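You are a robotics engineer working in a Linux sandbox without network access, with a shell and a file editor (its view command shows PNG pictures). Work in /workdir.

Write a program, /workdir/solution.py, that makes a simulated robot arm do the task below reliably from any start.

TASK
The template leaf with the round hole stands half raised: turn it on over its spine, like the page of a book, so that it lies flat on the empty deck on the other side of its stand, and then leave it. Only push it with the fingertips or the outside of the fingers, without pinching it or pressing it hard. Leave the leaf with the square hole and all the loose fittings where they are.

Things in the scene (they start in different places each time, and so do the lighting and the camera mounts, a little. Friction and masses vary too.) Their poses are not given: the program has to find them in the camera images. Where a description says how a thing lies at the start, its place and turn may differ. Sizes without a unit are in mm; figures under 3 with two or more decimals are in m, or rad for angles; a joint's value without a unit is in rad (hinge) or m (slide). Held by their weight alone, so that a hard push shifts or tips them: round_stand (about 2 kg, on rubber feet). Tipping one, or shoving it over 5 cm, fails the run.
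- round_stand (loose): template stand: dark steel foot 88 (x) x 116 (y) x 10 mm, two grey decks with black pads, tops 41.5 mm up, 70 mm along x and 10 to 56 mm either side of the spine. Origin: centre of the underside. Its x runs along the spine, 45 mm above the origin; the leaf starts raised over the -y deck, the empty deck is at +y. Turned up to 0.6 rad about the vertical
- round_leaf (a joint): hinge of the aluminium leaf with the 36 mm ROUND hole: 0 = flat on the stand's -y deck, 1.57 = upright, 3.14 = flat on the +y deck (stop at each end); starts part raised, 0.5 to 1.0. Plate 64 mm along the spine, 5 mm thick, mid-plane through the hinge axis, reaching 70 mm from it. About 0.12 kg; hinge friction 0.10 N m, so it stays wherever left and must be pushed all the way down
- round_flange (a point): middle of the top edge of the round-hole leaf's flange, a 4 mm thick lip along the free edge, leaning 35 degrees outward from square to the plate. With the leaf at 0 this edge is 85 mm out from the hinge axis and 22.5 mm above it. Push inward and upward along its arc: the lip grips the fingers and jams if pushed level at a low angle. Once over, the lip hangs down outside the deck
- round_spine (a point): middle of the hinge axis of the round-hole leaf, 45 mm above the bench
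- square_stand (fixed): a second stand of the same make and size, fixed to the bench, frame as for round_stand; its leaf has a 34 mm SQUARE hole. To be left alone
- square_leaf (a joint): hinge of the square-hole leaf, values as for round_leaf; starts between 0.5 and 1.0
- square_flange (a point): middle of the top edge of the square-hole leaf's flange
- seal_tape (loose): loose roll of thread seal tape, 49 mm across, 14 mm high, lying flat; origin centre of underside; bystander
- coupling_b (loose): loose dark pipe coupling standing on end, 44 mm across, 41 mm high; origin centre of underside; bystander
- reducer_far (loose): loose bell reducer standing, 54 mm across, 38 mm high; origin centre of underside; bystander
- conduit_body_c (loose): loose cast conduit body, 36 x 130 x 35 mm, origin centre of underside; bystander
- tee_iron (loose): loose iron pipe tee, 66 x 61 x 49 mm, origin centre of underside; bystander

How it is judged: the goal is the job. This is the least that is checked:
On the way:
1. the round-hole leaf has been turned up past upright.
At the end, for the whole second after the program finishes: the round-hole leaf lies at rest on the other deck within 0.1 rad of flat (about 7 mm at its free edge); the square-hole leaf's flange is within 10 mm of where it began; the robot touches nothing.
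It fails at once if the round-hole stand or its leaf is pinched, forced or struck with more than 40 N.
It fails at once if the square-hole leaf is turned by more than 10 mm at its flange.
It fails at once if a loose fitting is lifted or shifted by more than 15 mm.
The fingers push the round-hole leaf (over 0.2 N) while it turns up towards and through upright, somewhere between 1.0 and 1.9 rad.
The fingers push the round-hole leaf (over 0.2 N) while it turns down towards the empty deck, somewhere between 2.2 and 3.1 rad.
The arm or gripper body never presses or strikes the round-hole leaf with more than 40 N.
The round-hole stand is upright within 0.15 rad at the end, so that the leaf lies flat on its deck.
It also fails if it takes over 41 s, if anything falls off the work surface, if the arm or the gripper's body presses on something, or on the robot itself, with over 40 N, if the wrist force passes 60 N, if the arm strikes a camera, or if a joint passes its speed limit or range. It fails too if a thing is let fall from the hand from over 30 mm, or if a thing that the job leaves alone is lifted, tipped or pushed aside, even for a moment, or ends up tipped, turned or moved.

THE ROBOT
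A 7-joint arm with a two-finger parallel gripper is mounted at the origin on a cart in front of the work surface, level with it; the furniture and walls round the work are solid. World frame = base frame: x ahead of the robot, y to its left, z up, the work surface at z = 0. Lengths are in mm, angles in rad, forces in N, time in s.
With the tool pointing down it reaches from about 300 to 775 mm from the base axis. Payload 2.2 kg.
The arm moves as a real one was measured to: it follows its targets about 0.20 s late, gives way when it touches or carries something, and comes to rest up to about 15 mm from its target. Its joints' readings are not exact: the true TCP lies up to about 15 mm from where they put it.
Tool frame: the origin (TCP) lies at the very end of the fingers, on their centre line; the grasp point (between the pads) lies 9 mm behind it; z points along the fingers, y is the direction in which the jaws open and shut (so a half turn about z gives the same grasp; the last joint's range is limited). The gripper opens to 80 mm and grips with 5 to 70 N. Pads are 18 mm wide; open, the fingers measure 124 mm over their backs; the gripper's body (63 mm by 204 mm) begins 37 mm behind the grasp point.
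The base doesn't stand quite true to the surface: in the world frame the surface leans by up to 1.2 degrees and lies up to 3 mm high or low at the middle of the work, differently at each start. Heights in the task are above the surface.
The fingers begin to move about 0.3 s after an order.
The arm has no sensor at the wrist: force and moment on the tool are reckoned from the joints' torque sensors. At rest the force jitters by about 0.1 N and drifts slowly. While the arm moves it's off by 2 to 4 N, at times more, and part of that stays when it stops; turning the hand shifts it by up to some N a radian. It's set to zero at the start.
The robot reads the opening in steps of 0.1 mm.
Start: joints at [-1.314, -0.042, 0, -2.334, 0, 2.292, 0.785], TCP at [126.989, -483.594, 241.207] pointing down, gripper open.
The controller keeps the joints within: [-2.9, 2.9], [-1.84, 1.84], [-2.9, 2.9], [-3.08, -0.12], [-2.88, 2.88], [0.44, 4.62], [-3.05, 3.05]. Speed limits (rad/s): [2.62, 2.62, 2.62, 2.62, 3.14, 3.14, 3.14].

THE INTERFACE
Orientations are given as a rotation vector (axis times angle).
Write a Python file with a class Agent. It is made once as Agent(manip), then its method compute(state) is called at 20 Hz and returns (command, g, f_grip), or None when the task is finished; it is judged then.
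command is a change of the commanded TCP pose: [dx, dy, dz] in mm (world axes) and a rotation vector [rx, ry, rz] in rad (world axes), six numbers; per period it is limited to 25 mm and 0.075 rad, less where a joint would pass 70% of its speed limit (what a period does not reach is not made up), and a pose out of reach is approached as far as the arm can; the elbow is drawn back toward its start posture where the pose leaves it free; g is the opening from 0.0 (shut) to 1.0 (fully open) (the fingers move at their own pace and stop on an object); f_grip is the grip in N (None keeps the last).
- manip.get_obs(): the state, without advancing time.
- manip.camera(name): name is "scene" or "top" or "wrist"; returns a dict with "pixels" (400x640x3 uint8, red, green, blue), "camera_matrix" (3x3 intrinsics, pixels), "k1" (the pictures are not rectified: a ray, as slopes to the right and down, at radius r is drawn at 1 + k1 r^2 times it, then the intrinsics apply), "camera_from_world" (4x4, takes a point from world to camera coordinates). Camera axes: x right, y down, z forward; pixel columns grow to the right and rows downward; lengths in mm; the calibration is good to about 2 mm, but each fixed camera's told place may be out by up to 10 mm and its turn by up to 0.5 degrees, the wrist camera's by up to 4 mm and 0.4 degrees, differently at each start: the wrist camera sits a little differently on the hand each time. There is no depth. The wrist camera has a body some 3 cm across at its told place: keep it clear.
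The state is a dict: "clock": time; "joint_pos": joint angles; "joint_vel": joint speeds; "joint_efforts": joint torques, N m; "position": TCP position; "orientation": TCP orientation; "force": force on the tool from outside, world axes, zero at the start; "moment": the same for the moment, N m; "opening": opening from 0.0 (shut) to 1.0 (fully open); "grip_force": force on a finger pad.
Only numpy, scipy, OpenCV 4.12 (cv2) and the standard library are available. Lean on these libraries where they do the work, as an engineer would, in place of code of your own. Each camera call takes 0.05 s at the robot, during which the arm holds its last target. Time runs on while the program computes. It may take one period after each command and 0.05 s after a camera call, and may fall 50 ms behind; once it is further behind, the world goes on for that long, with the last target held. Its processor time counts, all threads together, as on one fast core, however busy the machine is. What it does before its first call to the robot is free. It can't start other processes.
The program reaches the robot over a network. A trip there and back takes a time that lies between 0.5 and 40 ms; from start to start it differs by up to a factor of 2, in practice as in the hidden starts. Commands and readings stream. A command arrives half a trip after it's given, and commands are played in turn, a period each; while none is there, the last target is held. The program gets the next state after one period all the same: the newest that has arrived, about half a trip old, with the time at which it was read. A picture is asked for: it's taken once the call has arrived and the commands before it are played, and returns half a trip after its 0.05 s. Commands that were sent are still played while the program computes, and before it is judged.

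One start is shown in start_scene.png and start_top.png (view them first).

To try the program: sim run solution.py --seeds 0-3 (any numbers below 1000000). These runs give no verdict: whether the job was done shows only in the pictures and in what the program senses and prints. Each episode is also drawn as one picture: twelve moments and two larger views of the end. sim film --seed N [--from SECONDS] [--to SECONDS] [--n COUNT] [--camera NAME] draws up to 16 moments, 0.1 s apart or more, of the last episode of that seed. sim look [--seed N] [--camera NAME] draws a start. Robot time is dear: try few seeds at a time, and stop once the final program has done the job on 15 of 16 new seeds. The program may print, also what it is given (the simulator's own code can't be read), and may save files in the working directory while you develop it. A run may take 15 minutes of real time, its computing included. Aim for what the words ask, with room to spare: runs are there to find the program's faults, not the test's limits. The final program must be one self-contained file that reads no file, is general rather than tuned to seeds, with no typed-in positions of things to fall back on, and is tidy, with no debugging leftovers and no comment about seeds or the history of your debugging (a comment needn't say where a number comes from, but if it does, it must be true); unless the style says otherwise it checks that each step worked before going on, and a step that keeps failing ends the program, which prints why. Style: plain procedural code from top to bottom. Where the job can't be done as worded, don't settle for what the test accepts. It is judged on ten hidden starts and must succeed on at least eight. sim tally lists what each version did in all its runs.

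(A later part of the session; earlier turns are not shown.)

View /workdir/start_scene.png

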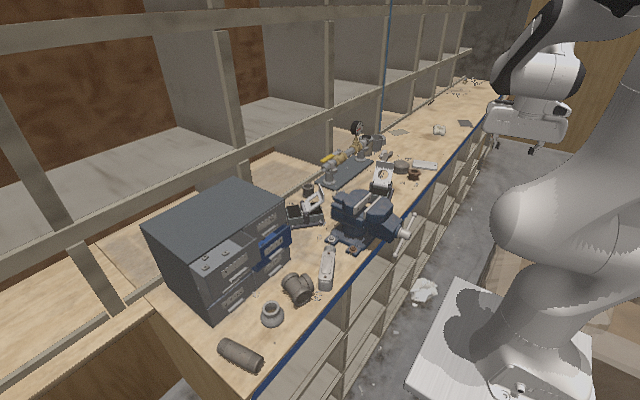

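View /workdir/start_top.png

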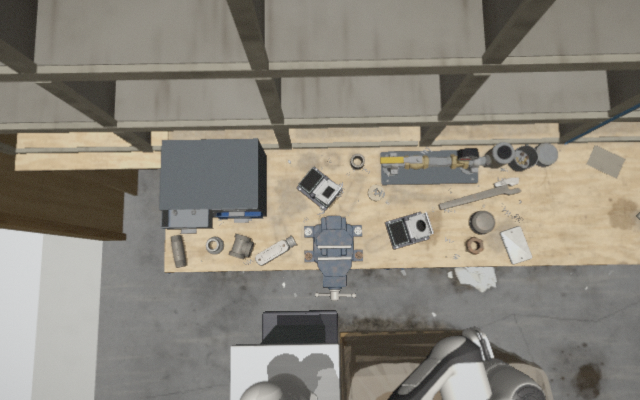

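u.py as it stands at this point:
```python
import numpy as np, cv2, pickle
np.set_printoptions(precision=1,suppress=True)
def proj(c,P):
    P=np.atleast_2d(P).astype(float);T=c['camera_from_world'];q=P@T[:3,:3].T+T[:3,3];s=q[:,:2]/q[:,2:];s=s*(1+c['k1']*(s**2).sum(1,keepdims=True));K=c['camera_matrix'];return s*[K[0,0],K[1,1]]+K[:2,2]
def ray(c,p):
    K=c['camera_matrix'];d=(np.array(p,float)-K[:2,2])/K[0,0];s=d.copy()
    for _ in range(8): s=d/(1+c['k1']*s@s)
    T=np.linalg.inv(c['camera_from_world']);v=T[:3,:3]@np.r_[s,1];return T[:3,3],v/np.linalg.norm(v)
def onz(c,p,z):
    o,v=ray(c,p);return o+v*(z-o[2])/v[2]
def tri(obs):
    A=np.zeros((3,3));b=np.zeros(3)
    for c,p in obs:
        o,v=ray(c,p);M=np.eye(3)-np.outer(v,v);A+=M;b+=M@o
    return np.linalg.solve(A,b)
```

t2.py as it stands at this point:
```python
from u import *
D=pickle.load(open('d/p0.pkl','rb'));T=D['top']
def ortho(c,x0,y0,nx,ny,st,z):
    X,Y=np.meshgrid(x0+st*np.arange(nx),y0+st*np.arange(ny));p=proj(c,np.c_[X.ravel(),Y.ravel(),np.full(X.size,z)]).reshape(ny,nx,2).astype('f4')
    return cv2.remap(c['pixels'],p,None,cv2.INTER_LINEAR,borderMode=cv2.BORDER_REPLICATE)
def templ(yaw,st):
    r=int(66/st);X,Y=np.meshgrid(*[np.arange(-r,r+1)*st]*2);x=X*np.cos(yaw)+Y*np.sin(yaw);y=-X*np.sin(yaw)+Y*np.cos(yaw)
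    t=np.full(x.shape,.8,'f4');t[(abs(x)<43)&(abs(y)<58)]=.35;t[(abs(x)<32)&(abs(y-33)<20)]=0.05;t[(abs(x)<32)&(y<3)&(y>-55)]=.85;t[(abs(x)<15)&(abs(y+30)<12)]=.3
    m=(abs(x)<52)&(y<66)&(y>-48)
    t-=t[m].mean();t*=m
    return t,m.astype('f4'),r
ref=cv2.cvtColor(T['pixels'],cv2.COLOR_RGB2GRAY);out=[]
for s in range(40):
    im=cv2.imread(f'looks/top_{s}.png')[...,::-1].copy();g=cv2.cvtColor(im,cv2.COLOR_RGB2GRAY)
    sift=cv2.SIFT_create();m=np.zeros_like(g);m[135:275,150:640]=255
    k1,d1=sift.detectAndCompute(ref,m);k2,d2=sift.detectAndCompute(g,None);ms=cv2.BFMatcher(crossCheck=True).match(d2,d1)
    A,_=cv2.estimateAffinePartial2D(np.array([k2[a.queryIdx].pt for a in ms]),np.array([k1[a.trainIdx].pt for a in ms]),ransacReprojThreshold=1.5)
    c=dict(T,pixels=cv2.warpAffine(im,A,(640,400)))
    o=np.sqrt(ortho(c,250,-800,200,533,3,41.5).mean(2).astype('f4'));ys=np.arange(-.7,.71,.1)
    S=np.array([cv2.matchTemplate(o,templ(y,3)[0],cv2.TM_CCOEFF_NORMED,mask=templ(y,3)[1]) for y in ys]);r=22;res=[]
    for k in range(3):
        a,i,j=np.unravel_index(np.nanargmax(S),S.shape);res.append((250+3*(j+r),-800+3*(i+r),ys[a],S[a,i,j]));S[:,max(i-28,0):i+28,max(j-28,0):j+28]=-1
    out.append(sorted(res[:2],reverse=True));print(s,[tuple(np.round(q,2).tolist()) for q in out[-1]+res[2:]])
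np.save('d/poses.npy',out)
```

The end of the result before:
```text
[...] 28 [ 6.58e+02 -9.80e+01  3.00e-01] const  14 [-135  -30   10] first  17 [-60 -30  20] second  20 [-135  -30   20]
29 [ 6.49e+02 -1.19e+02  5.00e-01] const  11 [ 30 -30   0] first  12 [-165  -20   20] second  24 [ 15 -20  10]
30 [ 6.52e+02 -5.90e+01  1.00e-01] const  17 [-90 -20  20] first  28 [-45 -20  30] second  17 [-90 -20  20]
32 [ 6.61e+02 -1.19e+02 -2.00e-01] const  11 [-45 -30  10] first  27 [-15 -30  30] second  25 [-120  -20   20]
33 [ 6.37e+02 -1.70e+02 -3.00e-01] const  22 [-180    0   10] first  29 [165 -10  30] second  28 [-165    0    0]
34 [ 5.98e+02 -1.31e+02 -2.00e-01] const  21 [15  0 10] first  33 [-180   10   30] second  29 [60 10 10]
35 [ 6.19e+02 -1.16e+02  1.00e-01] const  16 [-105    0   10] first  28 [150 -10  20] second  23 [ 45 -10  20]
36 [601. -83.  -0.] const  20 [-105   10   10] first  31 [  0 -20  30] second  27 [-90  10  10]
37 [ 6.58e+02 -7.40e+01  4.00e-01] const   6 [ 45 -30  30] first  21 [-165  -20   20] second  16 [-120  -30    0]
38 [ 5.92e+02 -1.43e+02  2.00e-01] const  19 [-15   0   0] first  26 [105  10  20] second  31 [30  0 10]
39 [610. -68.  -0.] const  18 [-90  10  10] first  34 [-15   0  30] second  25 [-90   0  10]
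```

```bash
cd /workdir; cat > p2.py <<'E'
from_p1=open('p1.py').read()
exec(from_p1.replace('class Agent','class Base'))
class Agent(Base):
    def run(s):
        s.p=s.st['position'].copy(); s.R=Rot.from_rotvec(s.st['orientation'])
        V=[(s.st,s.m.camera('top')),(s.st,s.m.camera('scene')),(s.st,s.m.camera('wrist'))]
        for p,y,T in [((390,-400,240),1.57,2.8),((580,-100,240),1.57,1.6),((600,-230,260),1.57,1),((450,-200,300),2.8,1.4),((480,0,330),2.8,1.),((600,-40,360),1.57,1.2),((600,-200,360),0,1.4),((600,-200,300),-1.57,1.4)]:
            for i,c in enumerate(s.move(np.array(p,float),down(y),T)):
                yield c
                if i==int(T*10)+4: V.append((s.st,s.m.camera('wrist')))
            c=s.m.camera('wrist'); st=s.m.get_obs(); V.append((st,c))
            R=Rot.from_rotvec(st['orientation']);C=np.linalg.inv(c['camera_from_world'])
            print(st['clock'],st['position']-p,R.inv().apply(C[:3,3]-st['position']),st['joint_pos'])
        pickle.dump((V,s.L),open('d/p2.pkl','wb'))
E
(cat p1.py | sed 's/class Agent/class Base/'; tail -n +3 p2.py) > p2b.py; sim run p2b.py --seeds 3; python3 -c "
from u import *
V,L=pickle.load(open('d/p2.pkl','rb'));c=[v[1]['pixels'][...,::-1] for v in V[1:]]
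cv2.imwrite('m.png',np.vstack([np.hstack(c[i:i+3]) for i in range(0,18,3)]))"
```

View /workdir/m.png

```text
seed 3: ran (19.92 s)
  peaks (forces smoothed over 0.04 s; joint_speed as a share of its limit): {'wrist_N': 1.99, 'joint_speed': 0.47}
  printed:
    3.8167 [-0.72  3.83 -2.22] [ 75.42  -7.36 -91.44] [-0.95  0.11  0.15 -2.15 -0.01  2.27 -1.5 ]
    6.2417 [-3.1   0.37 -2.5 ] [ 75.27  -7.41 -91.54] [-0.4   0.2   0.23 -2.04 -0.05  2.24 -0.88]
    8.075 [-3.49 -0.5  -2.42] [ 75.55  -7.34 -91.41] [-0.44  0.33  0.08 -1.8  -0.04  2.13 -1.06]
    10.3 [ 2.74 -3.35 -3.18] [ 75.42  -7.37 -91.4 ] [-0.47 -0.12  0.06 -2.26 -0.01  2.13 -2.36]
    12.1333 [ 1.4  -2.59 -6.42] [ 75.34  -7.48 -91.34] [-0.21 -0.2   0.19 -2.28  0.04  2.09 -2.01]
    14.1667 [-2.44  0.88 -3.49] [ 75.48  -7.38 -91.42] [-0.17  0.12  0.1  -1.82  0.01  1.95 -0.83]
    16.3917 [-3.23 -1.09 -3.32] [ 75.39  -7.33 -91.41] [-0.23  0.22 -0.1  -1.69  0.01  1.92  0.39]
    18.625 [-2.19 -1.2  -0.06] [ 75.63  -7.26 -91.49] [-0.2   0.28 -0.13 -1.75  0.02  2.01  1.86]
seed 3 drawn, picture: /workdir/pics/film_3_3.png
1 run
```

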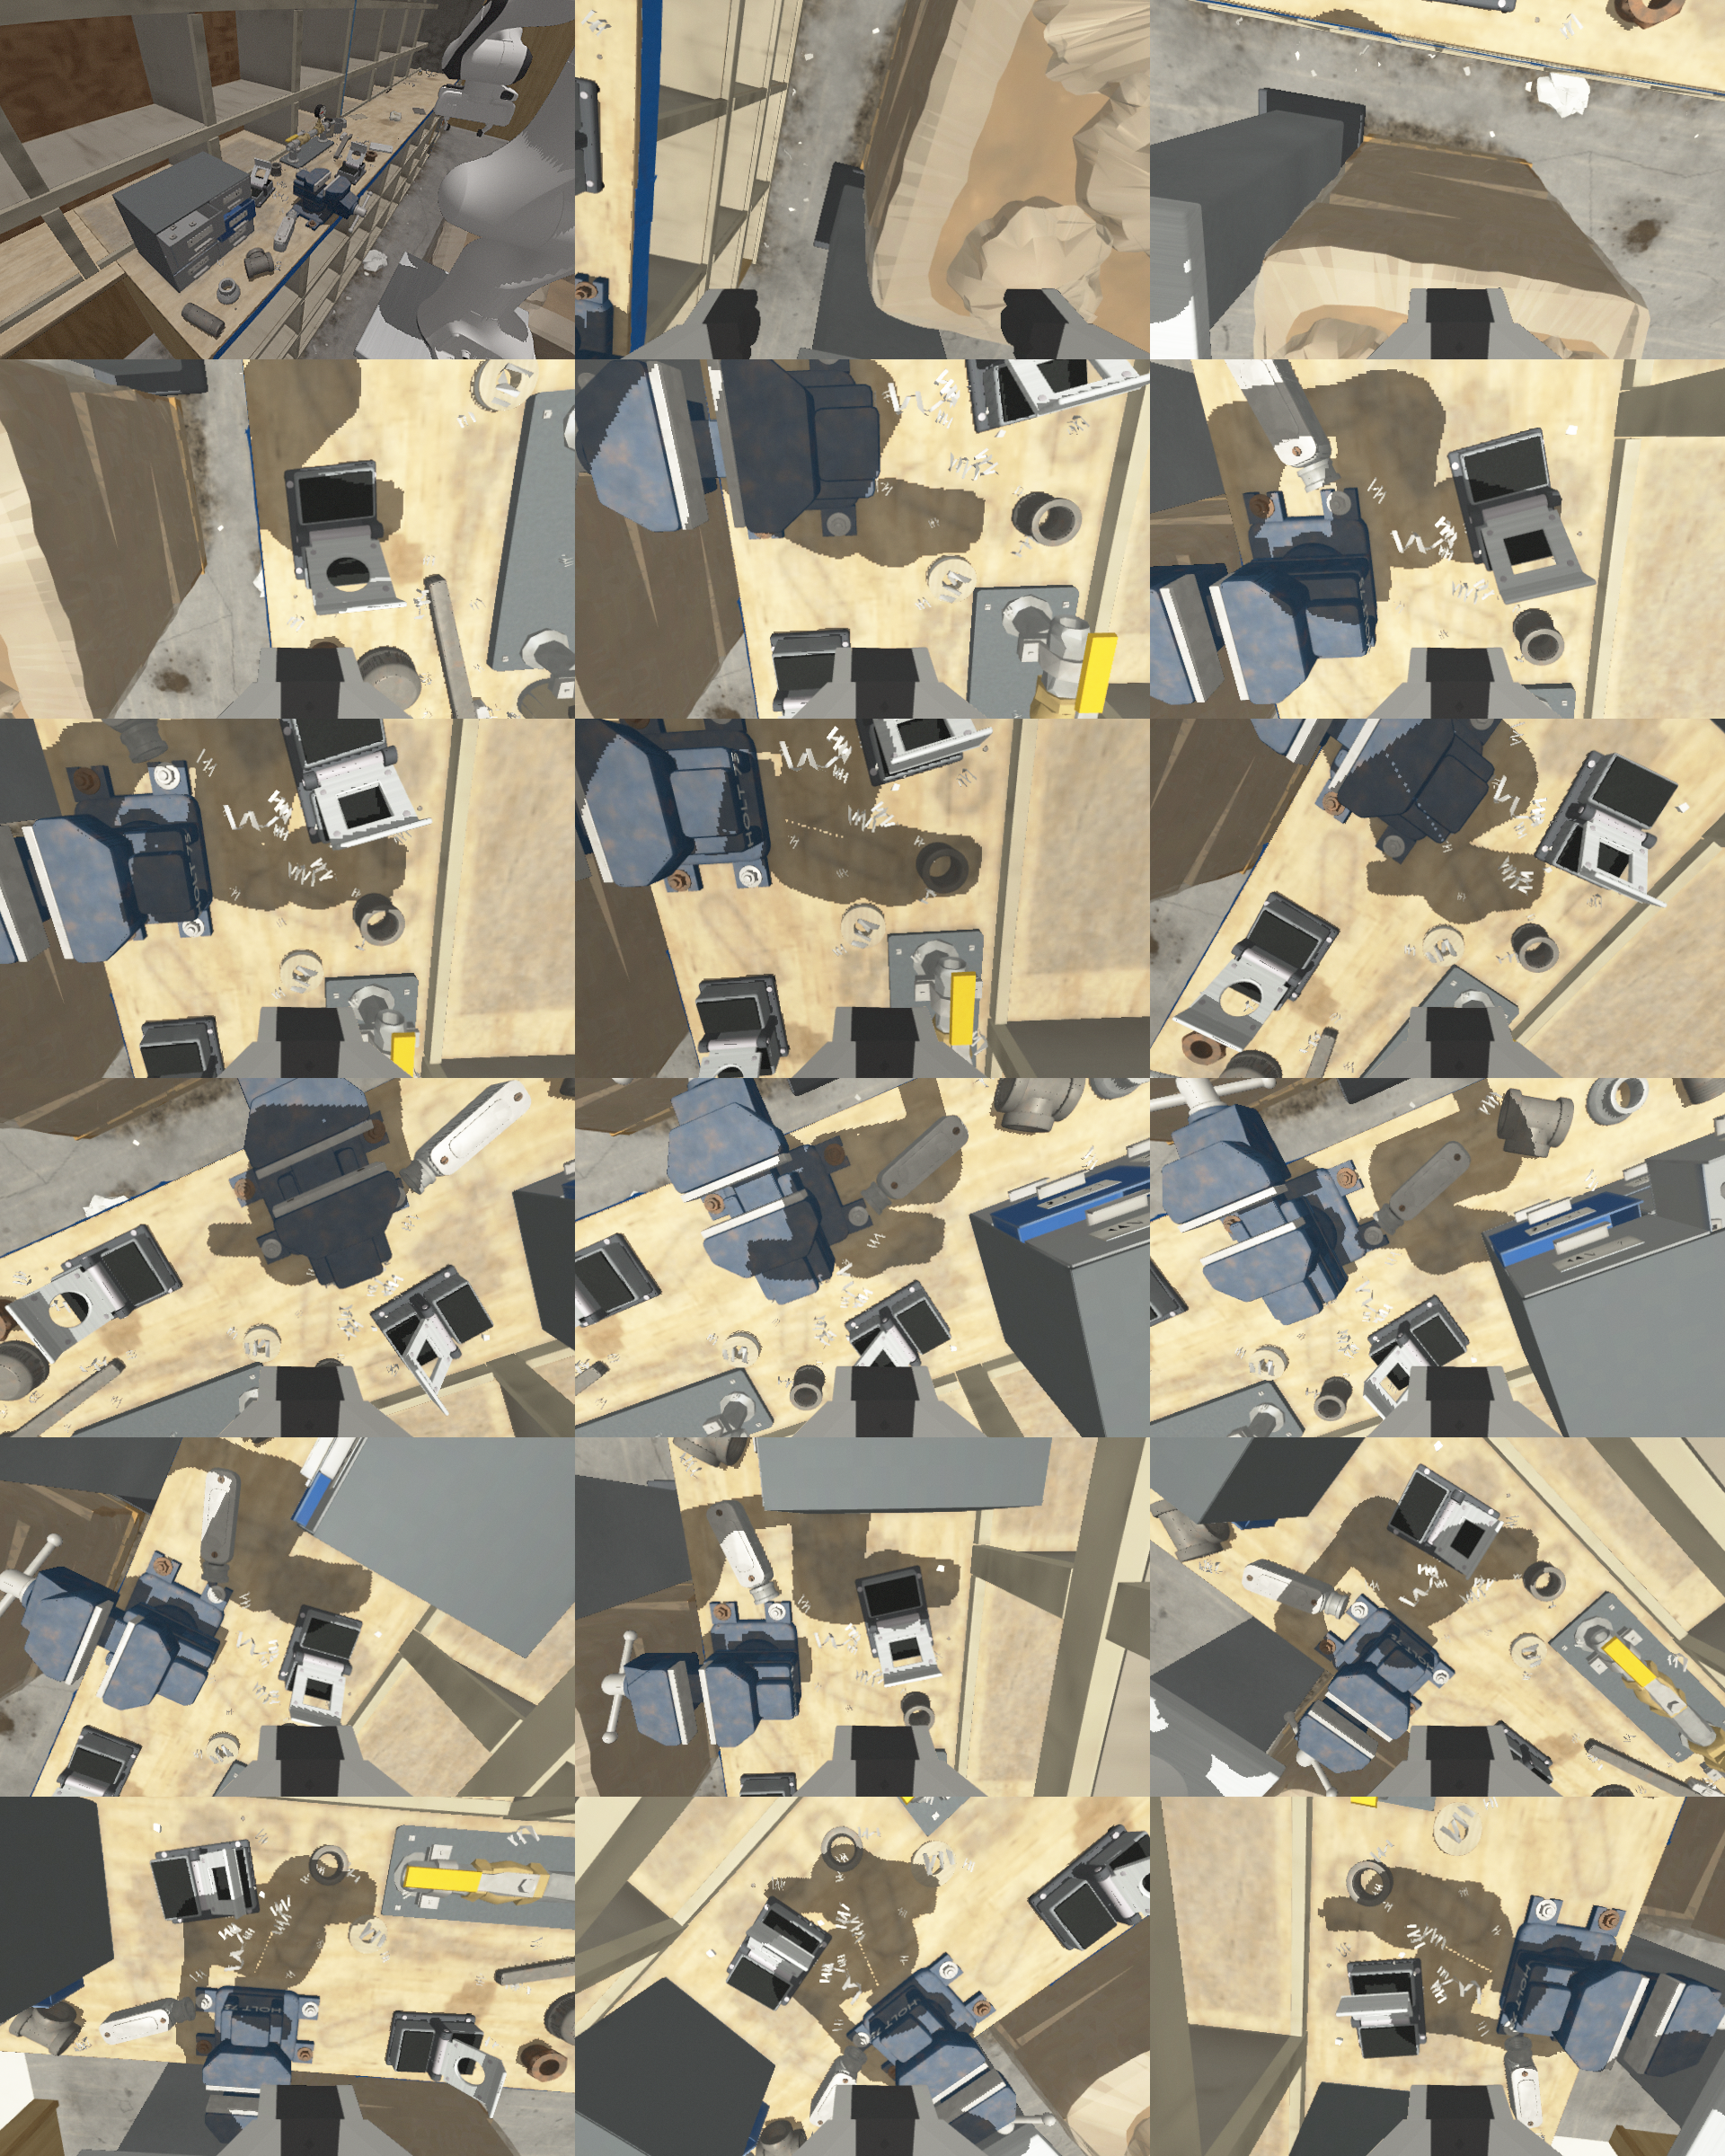

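```bash
cd /workdir; cat > t4.py <<'E'
from u import *
V,L=pickle.load(open('d/p2.pkl','rb'));V1,_=pickle.load(open('d/p1.pkl','rb'))
C=[V[i][1] for i in (0,1,6,8,12,14,16,18)]+[V1[i][1] for i in (0,1,5,6)]
out=[]
for c in C:
    l=np.log(cv2.GaussianBlur(c['pixels'].astype('f4'),(0,0),1)+2)
    a=l[...,0]-l[...,1];b=l[...,0]-l[...,2]
    out.append(np.hstack([c['pixels'][...,::-1],cv2.applyColorMap(np.clip(a/.25*255,0,255).astype('u1'),cv2.COLORMAP_TURBO),cv2.applyColorMap(np.clip(b/.7*255,0,255).astype('u1'),cv2.COLORMAP_TURBO)]))
cv2.imwrite('m.png',np.vstack(out[:5]));cv2.imwrite('m2.png',np.vstack(out[5:6]+out[8:]))
E
python3 t4.py
```

View /workdir/m.png

View /workdir/m2.png

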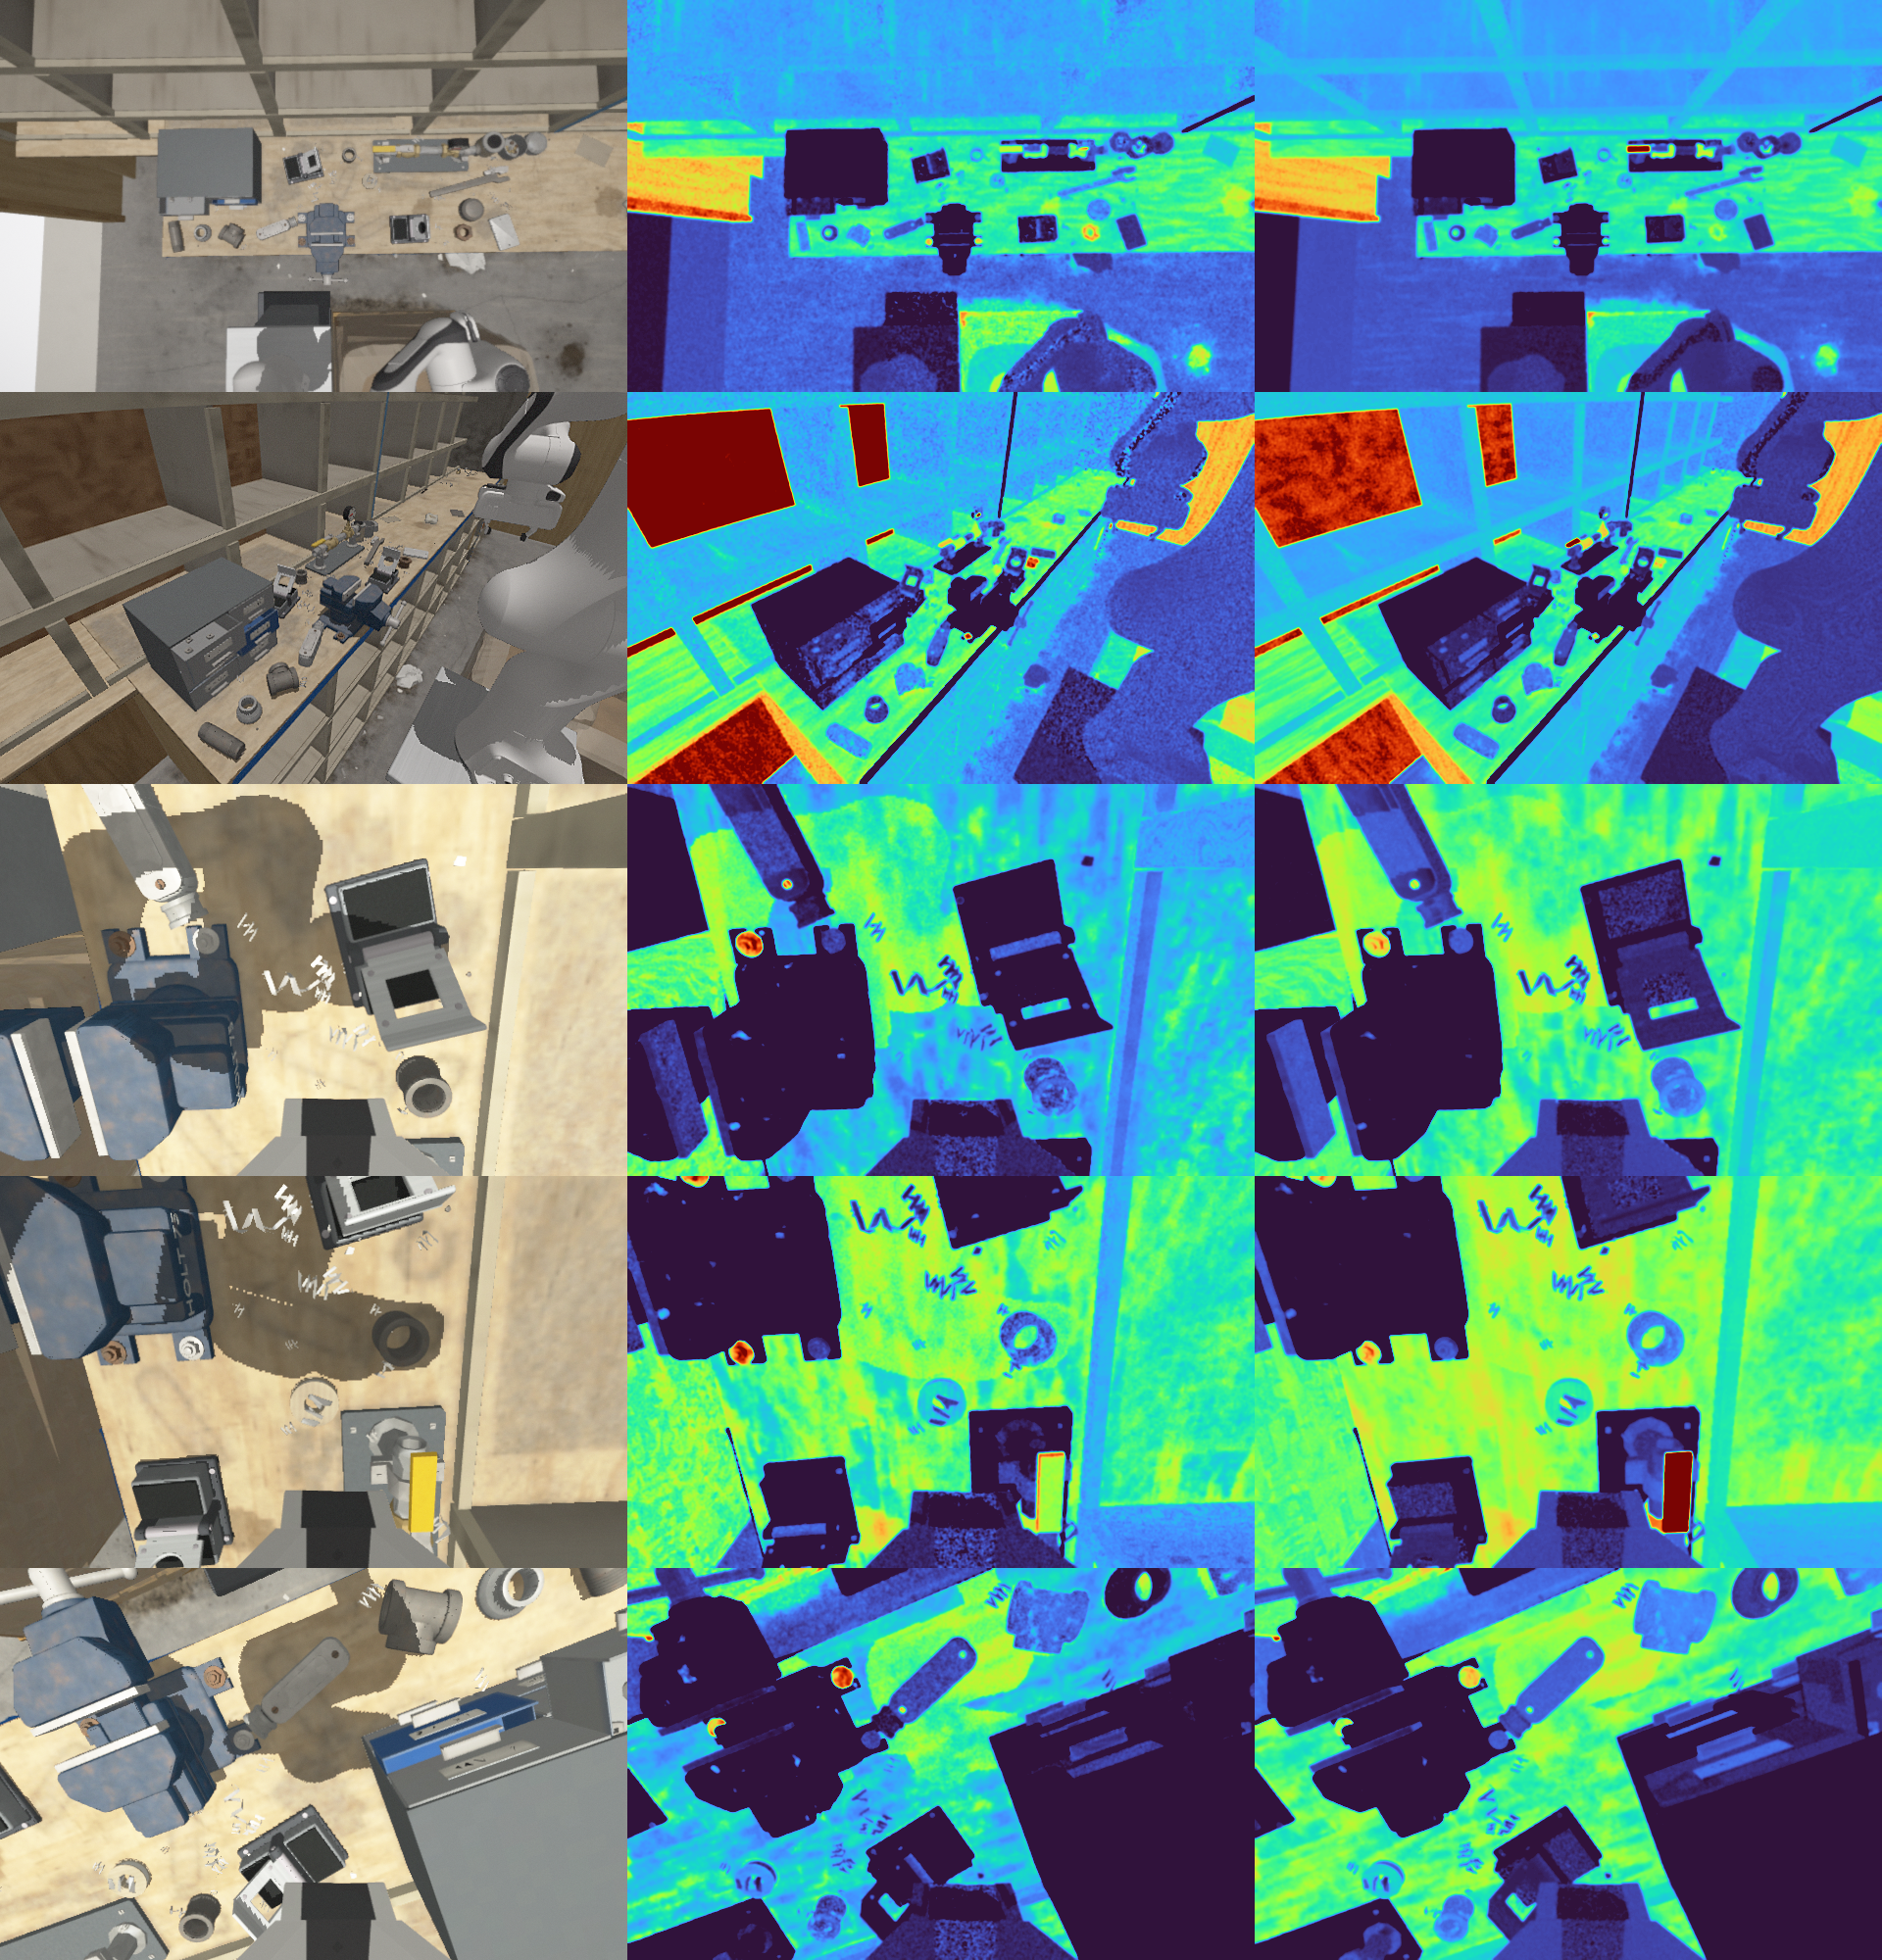

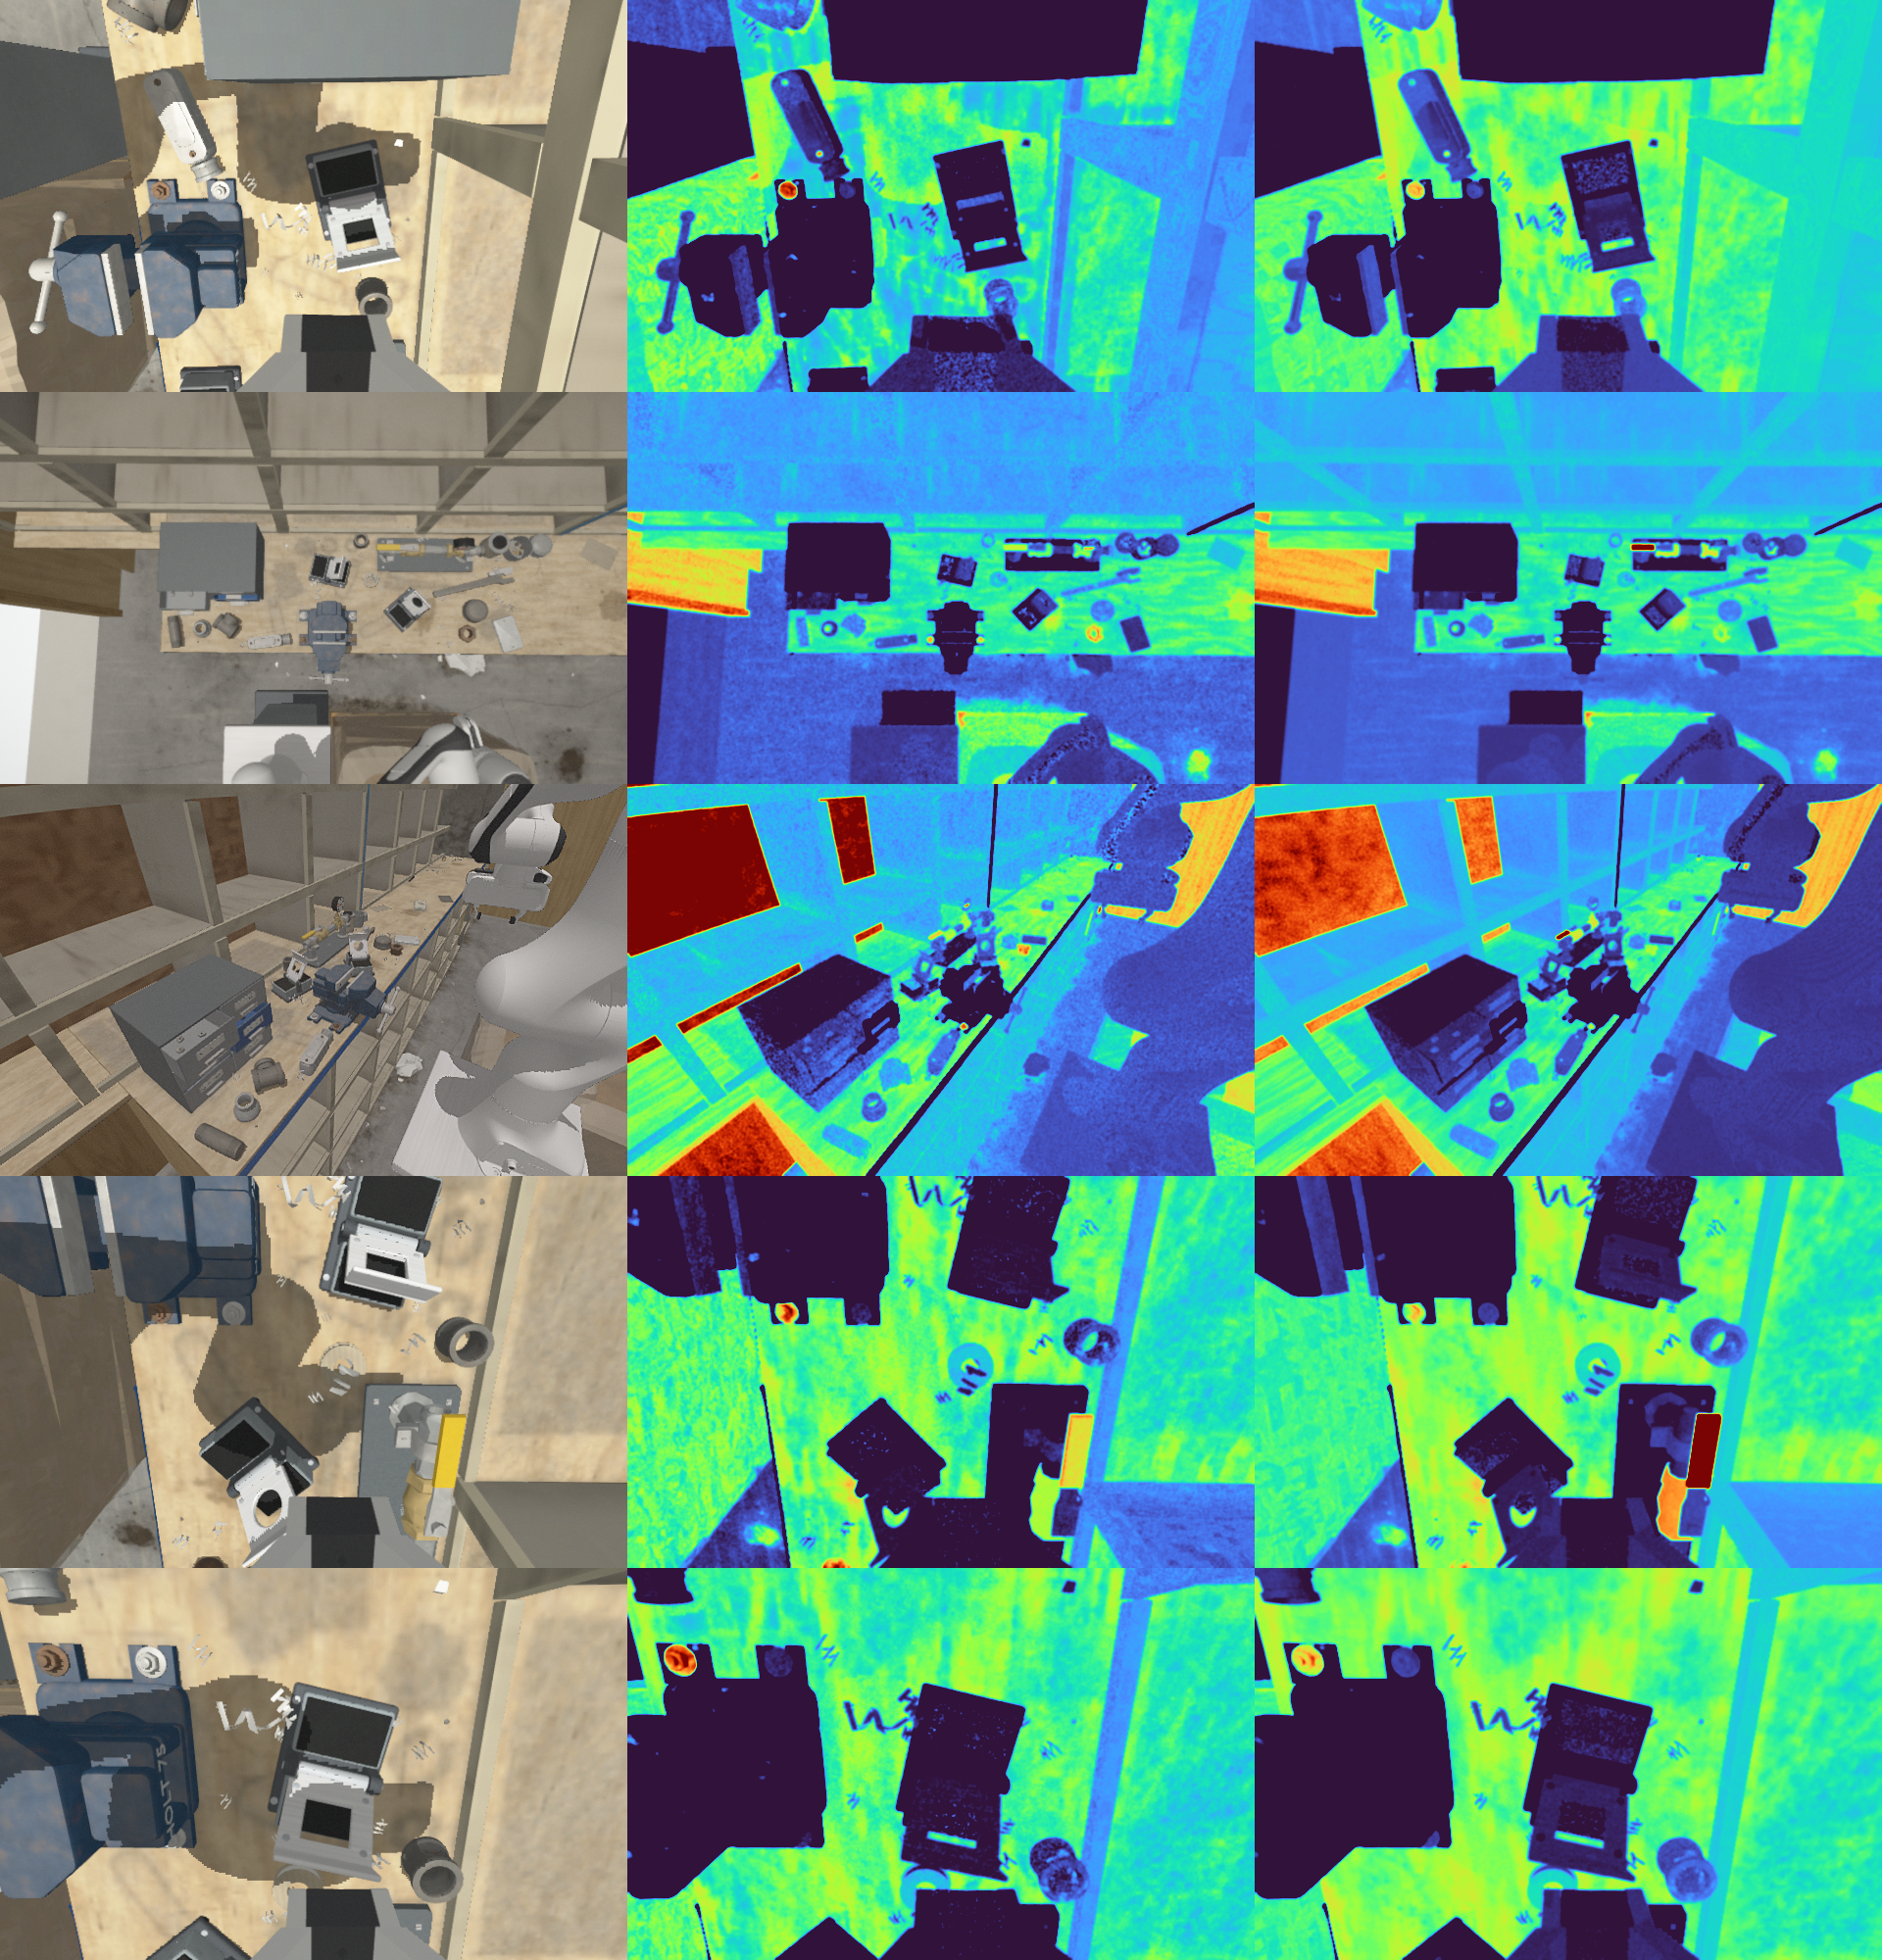

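```bash
cd /workdir; cat > t5.py <<'E'
from u import *
D=pickle.load(open('d/p0.pkl','rb'));T=D['top']
def ortho(c,x0,y0,nx,ny,st,z):
    X,Y=np.meshgrid(x0+st*np.arange(nx),y0+st*np.arange(ny));p=proj(c,np.c_[X.ravel(),Y.ravel(),np.full(X.size,z)]).reshape(ny,nx,2).astype('f4')
    return cv2.remap(c['pixels'],p,None,cv2.INTER_LINEAR,borderMode=cv2.BORDER_REPLICATE)
ref=cv2.cvtColor(T['pixels'],cv2.COLOR_RGB2GRAY);out=[];cs=[]
for s in range(40):
    im=cv2.imread(f'looks/top_{s}.png')[...,::-1].copy();g=cv2.cvtColor(im,cv2.COLOR_RGB2GRAY)
    sift=cv2.SIFT_create();m=np.zeros_like(g);m[135:275,150:640]=255
    k1,d1=sift.detectAndCompute(ref,m);k2,d2=sift.detectAndCompute(g,None);ms=cv2.BFMatcher(crossCheck=True).match(d2,d1)
    A,_=cv2.estimateAffinePartial2D(np.array([k2[a.queryIdx].pt for a in ms]),np.array([k1[a.trainIdx].pt for a in ms]),ransacReprojThreshold=1.5)
    c=dict(T,pixels=cv2.warpAffine(im,A,(640,400),flags=cv2.INTER_CUBIC));cs.append(c)
    o=ortho(c,600,-450,150,250,2,0)
    out.append(o)
pickle.dump(cs,open('d/tops.pkl','wb'))
cv2.imwrite('m.png',np.vstack([np.hstack(out[i:i+10]) for i in range(0,40,10)])[...,::-1])
import matplotlib; matplotlib.use('agg'); import matplotlib.pyplot as plt
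f,a=plt.subplots(2,figsize=(12,9))
for o in out:
    l=np.log(o+2.);a[0].plot(600+2*np.arange(150),np.percentile(l.mean(2),70,axis=0));a[1].plot(600+2*np.arange(150),np.percentile(l[...,0]-l[...,2],70,axis=0))
f.savefig('m2.png')
E
python3 t5.py
```

View /workdir/m.png

View /workdir/m2.png

```text
Traceback (most recent call last):
  File "/workdir/t5.py", line 17, in <module>
    import matplotlib; matplotlib.use('agg'); import matplotlib.pyplot as plt
    ^^^^^^^^^^^^^^^^^
ModuleNotFoundError: No module named 'matplotlib'
```

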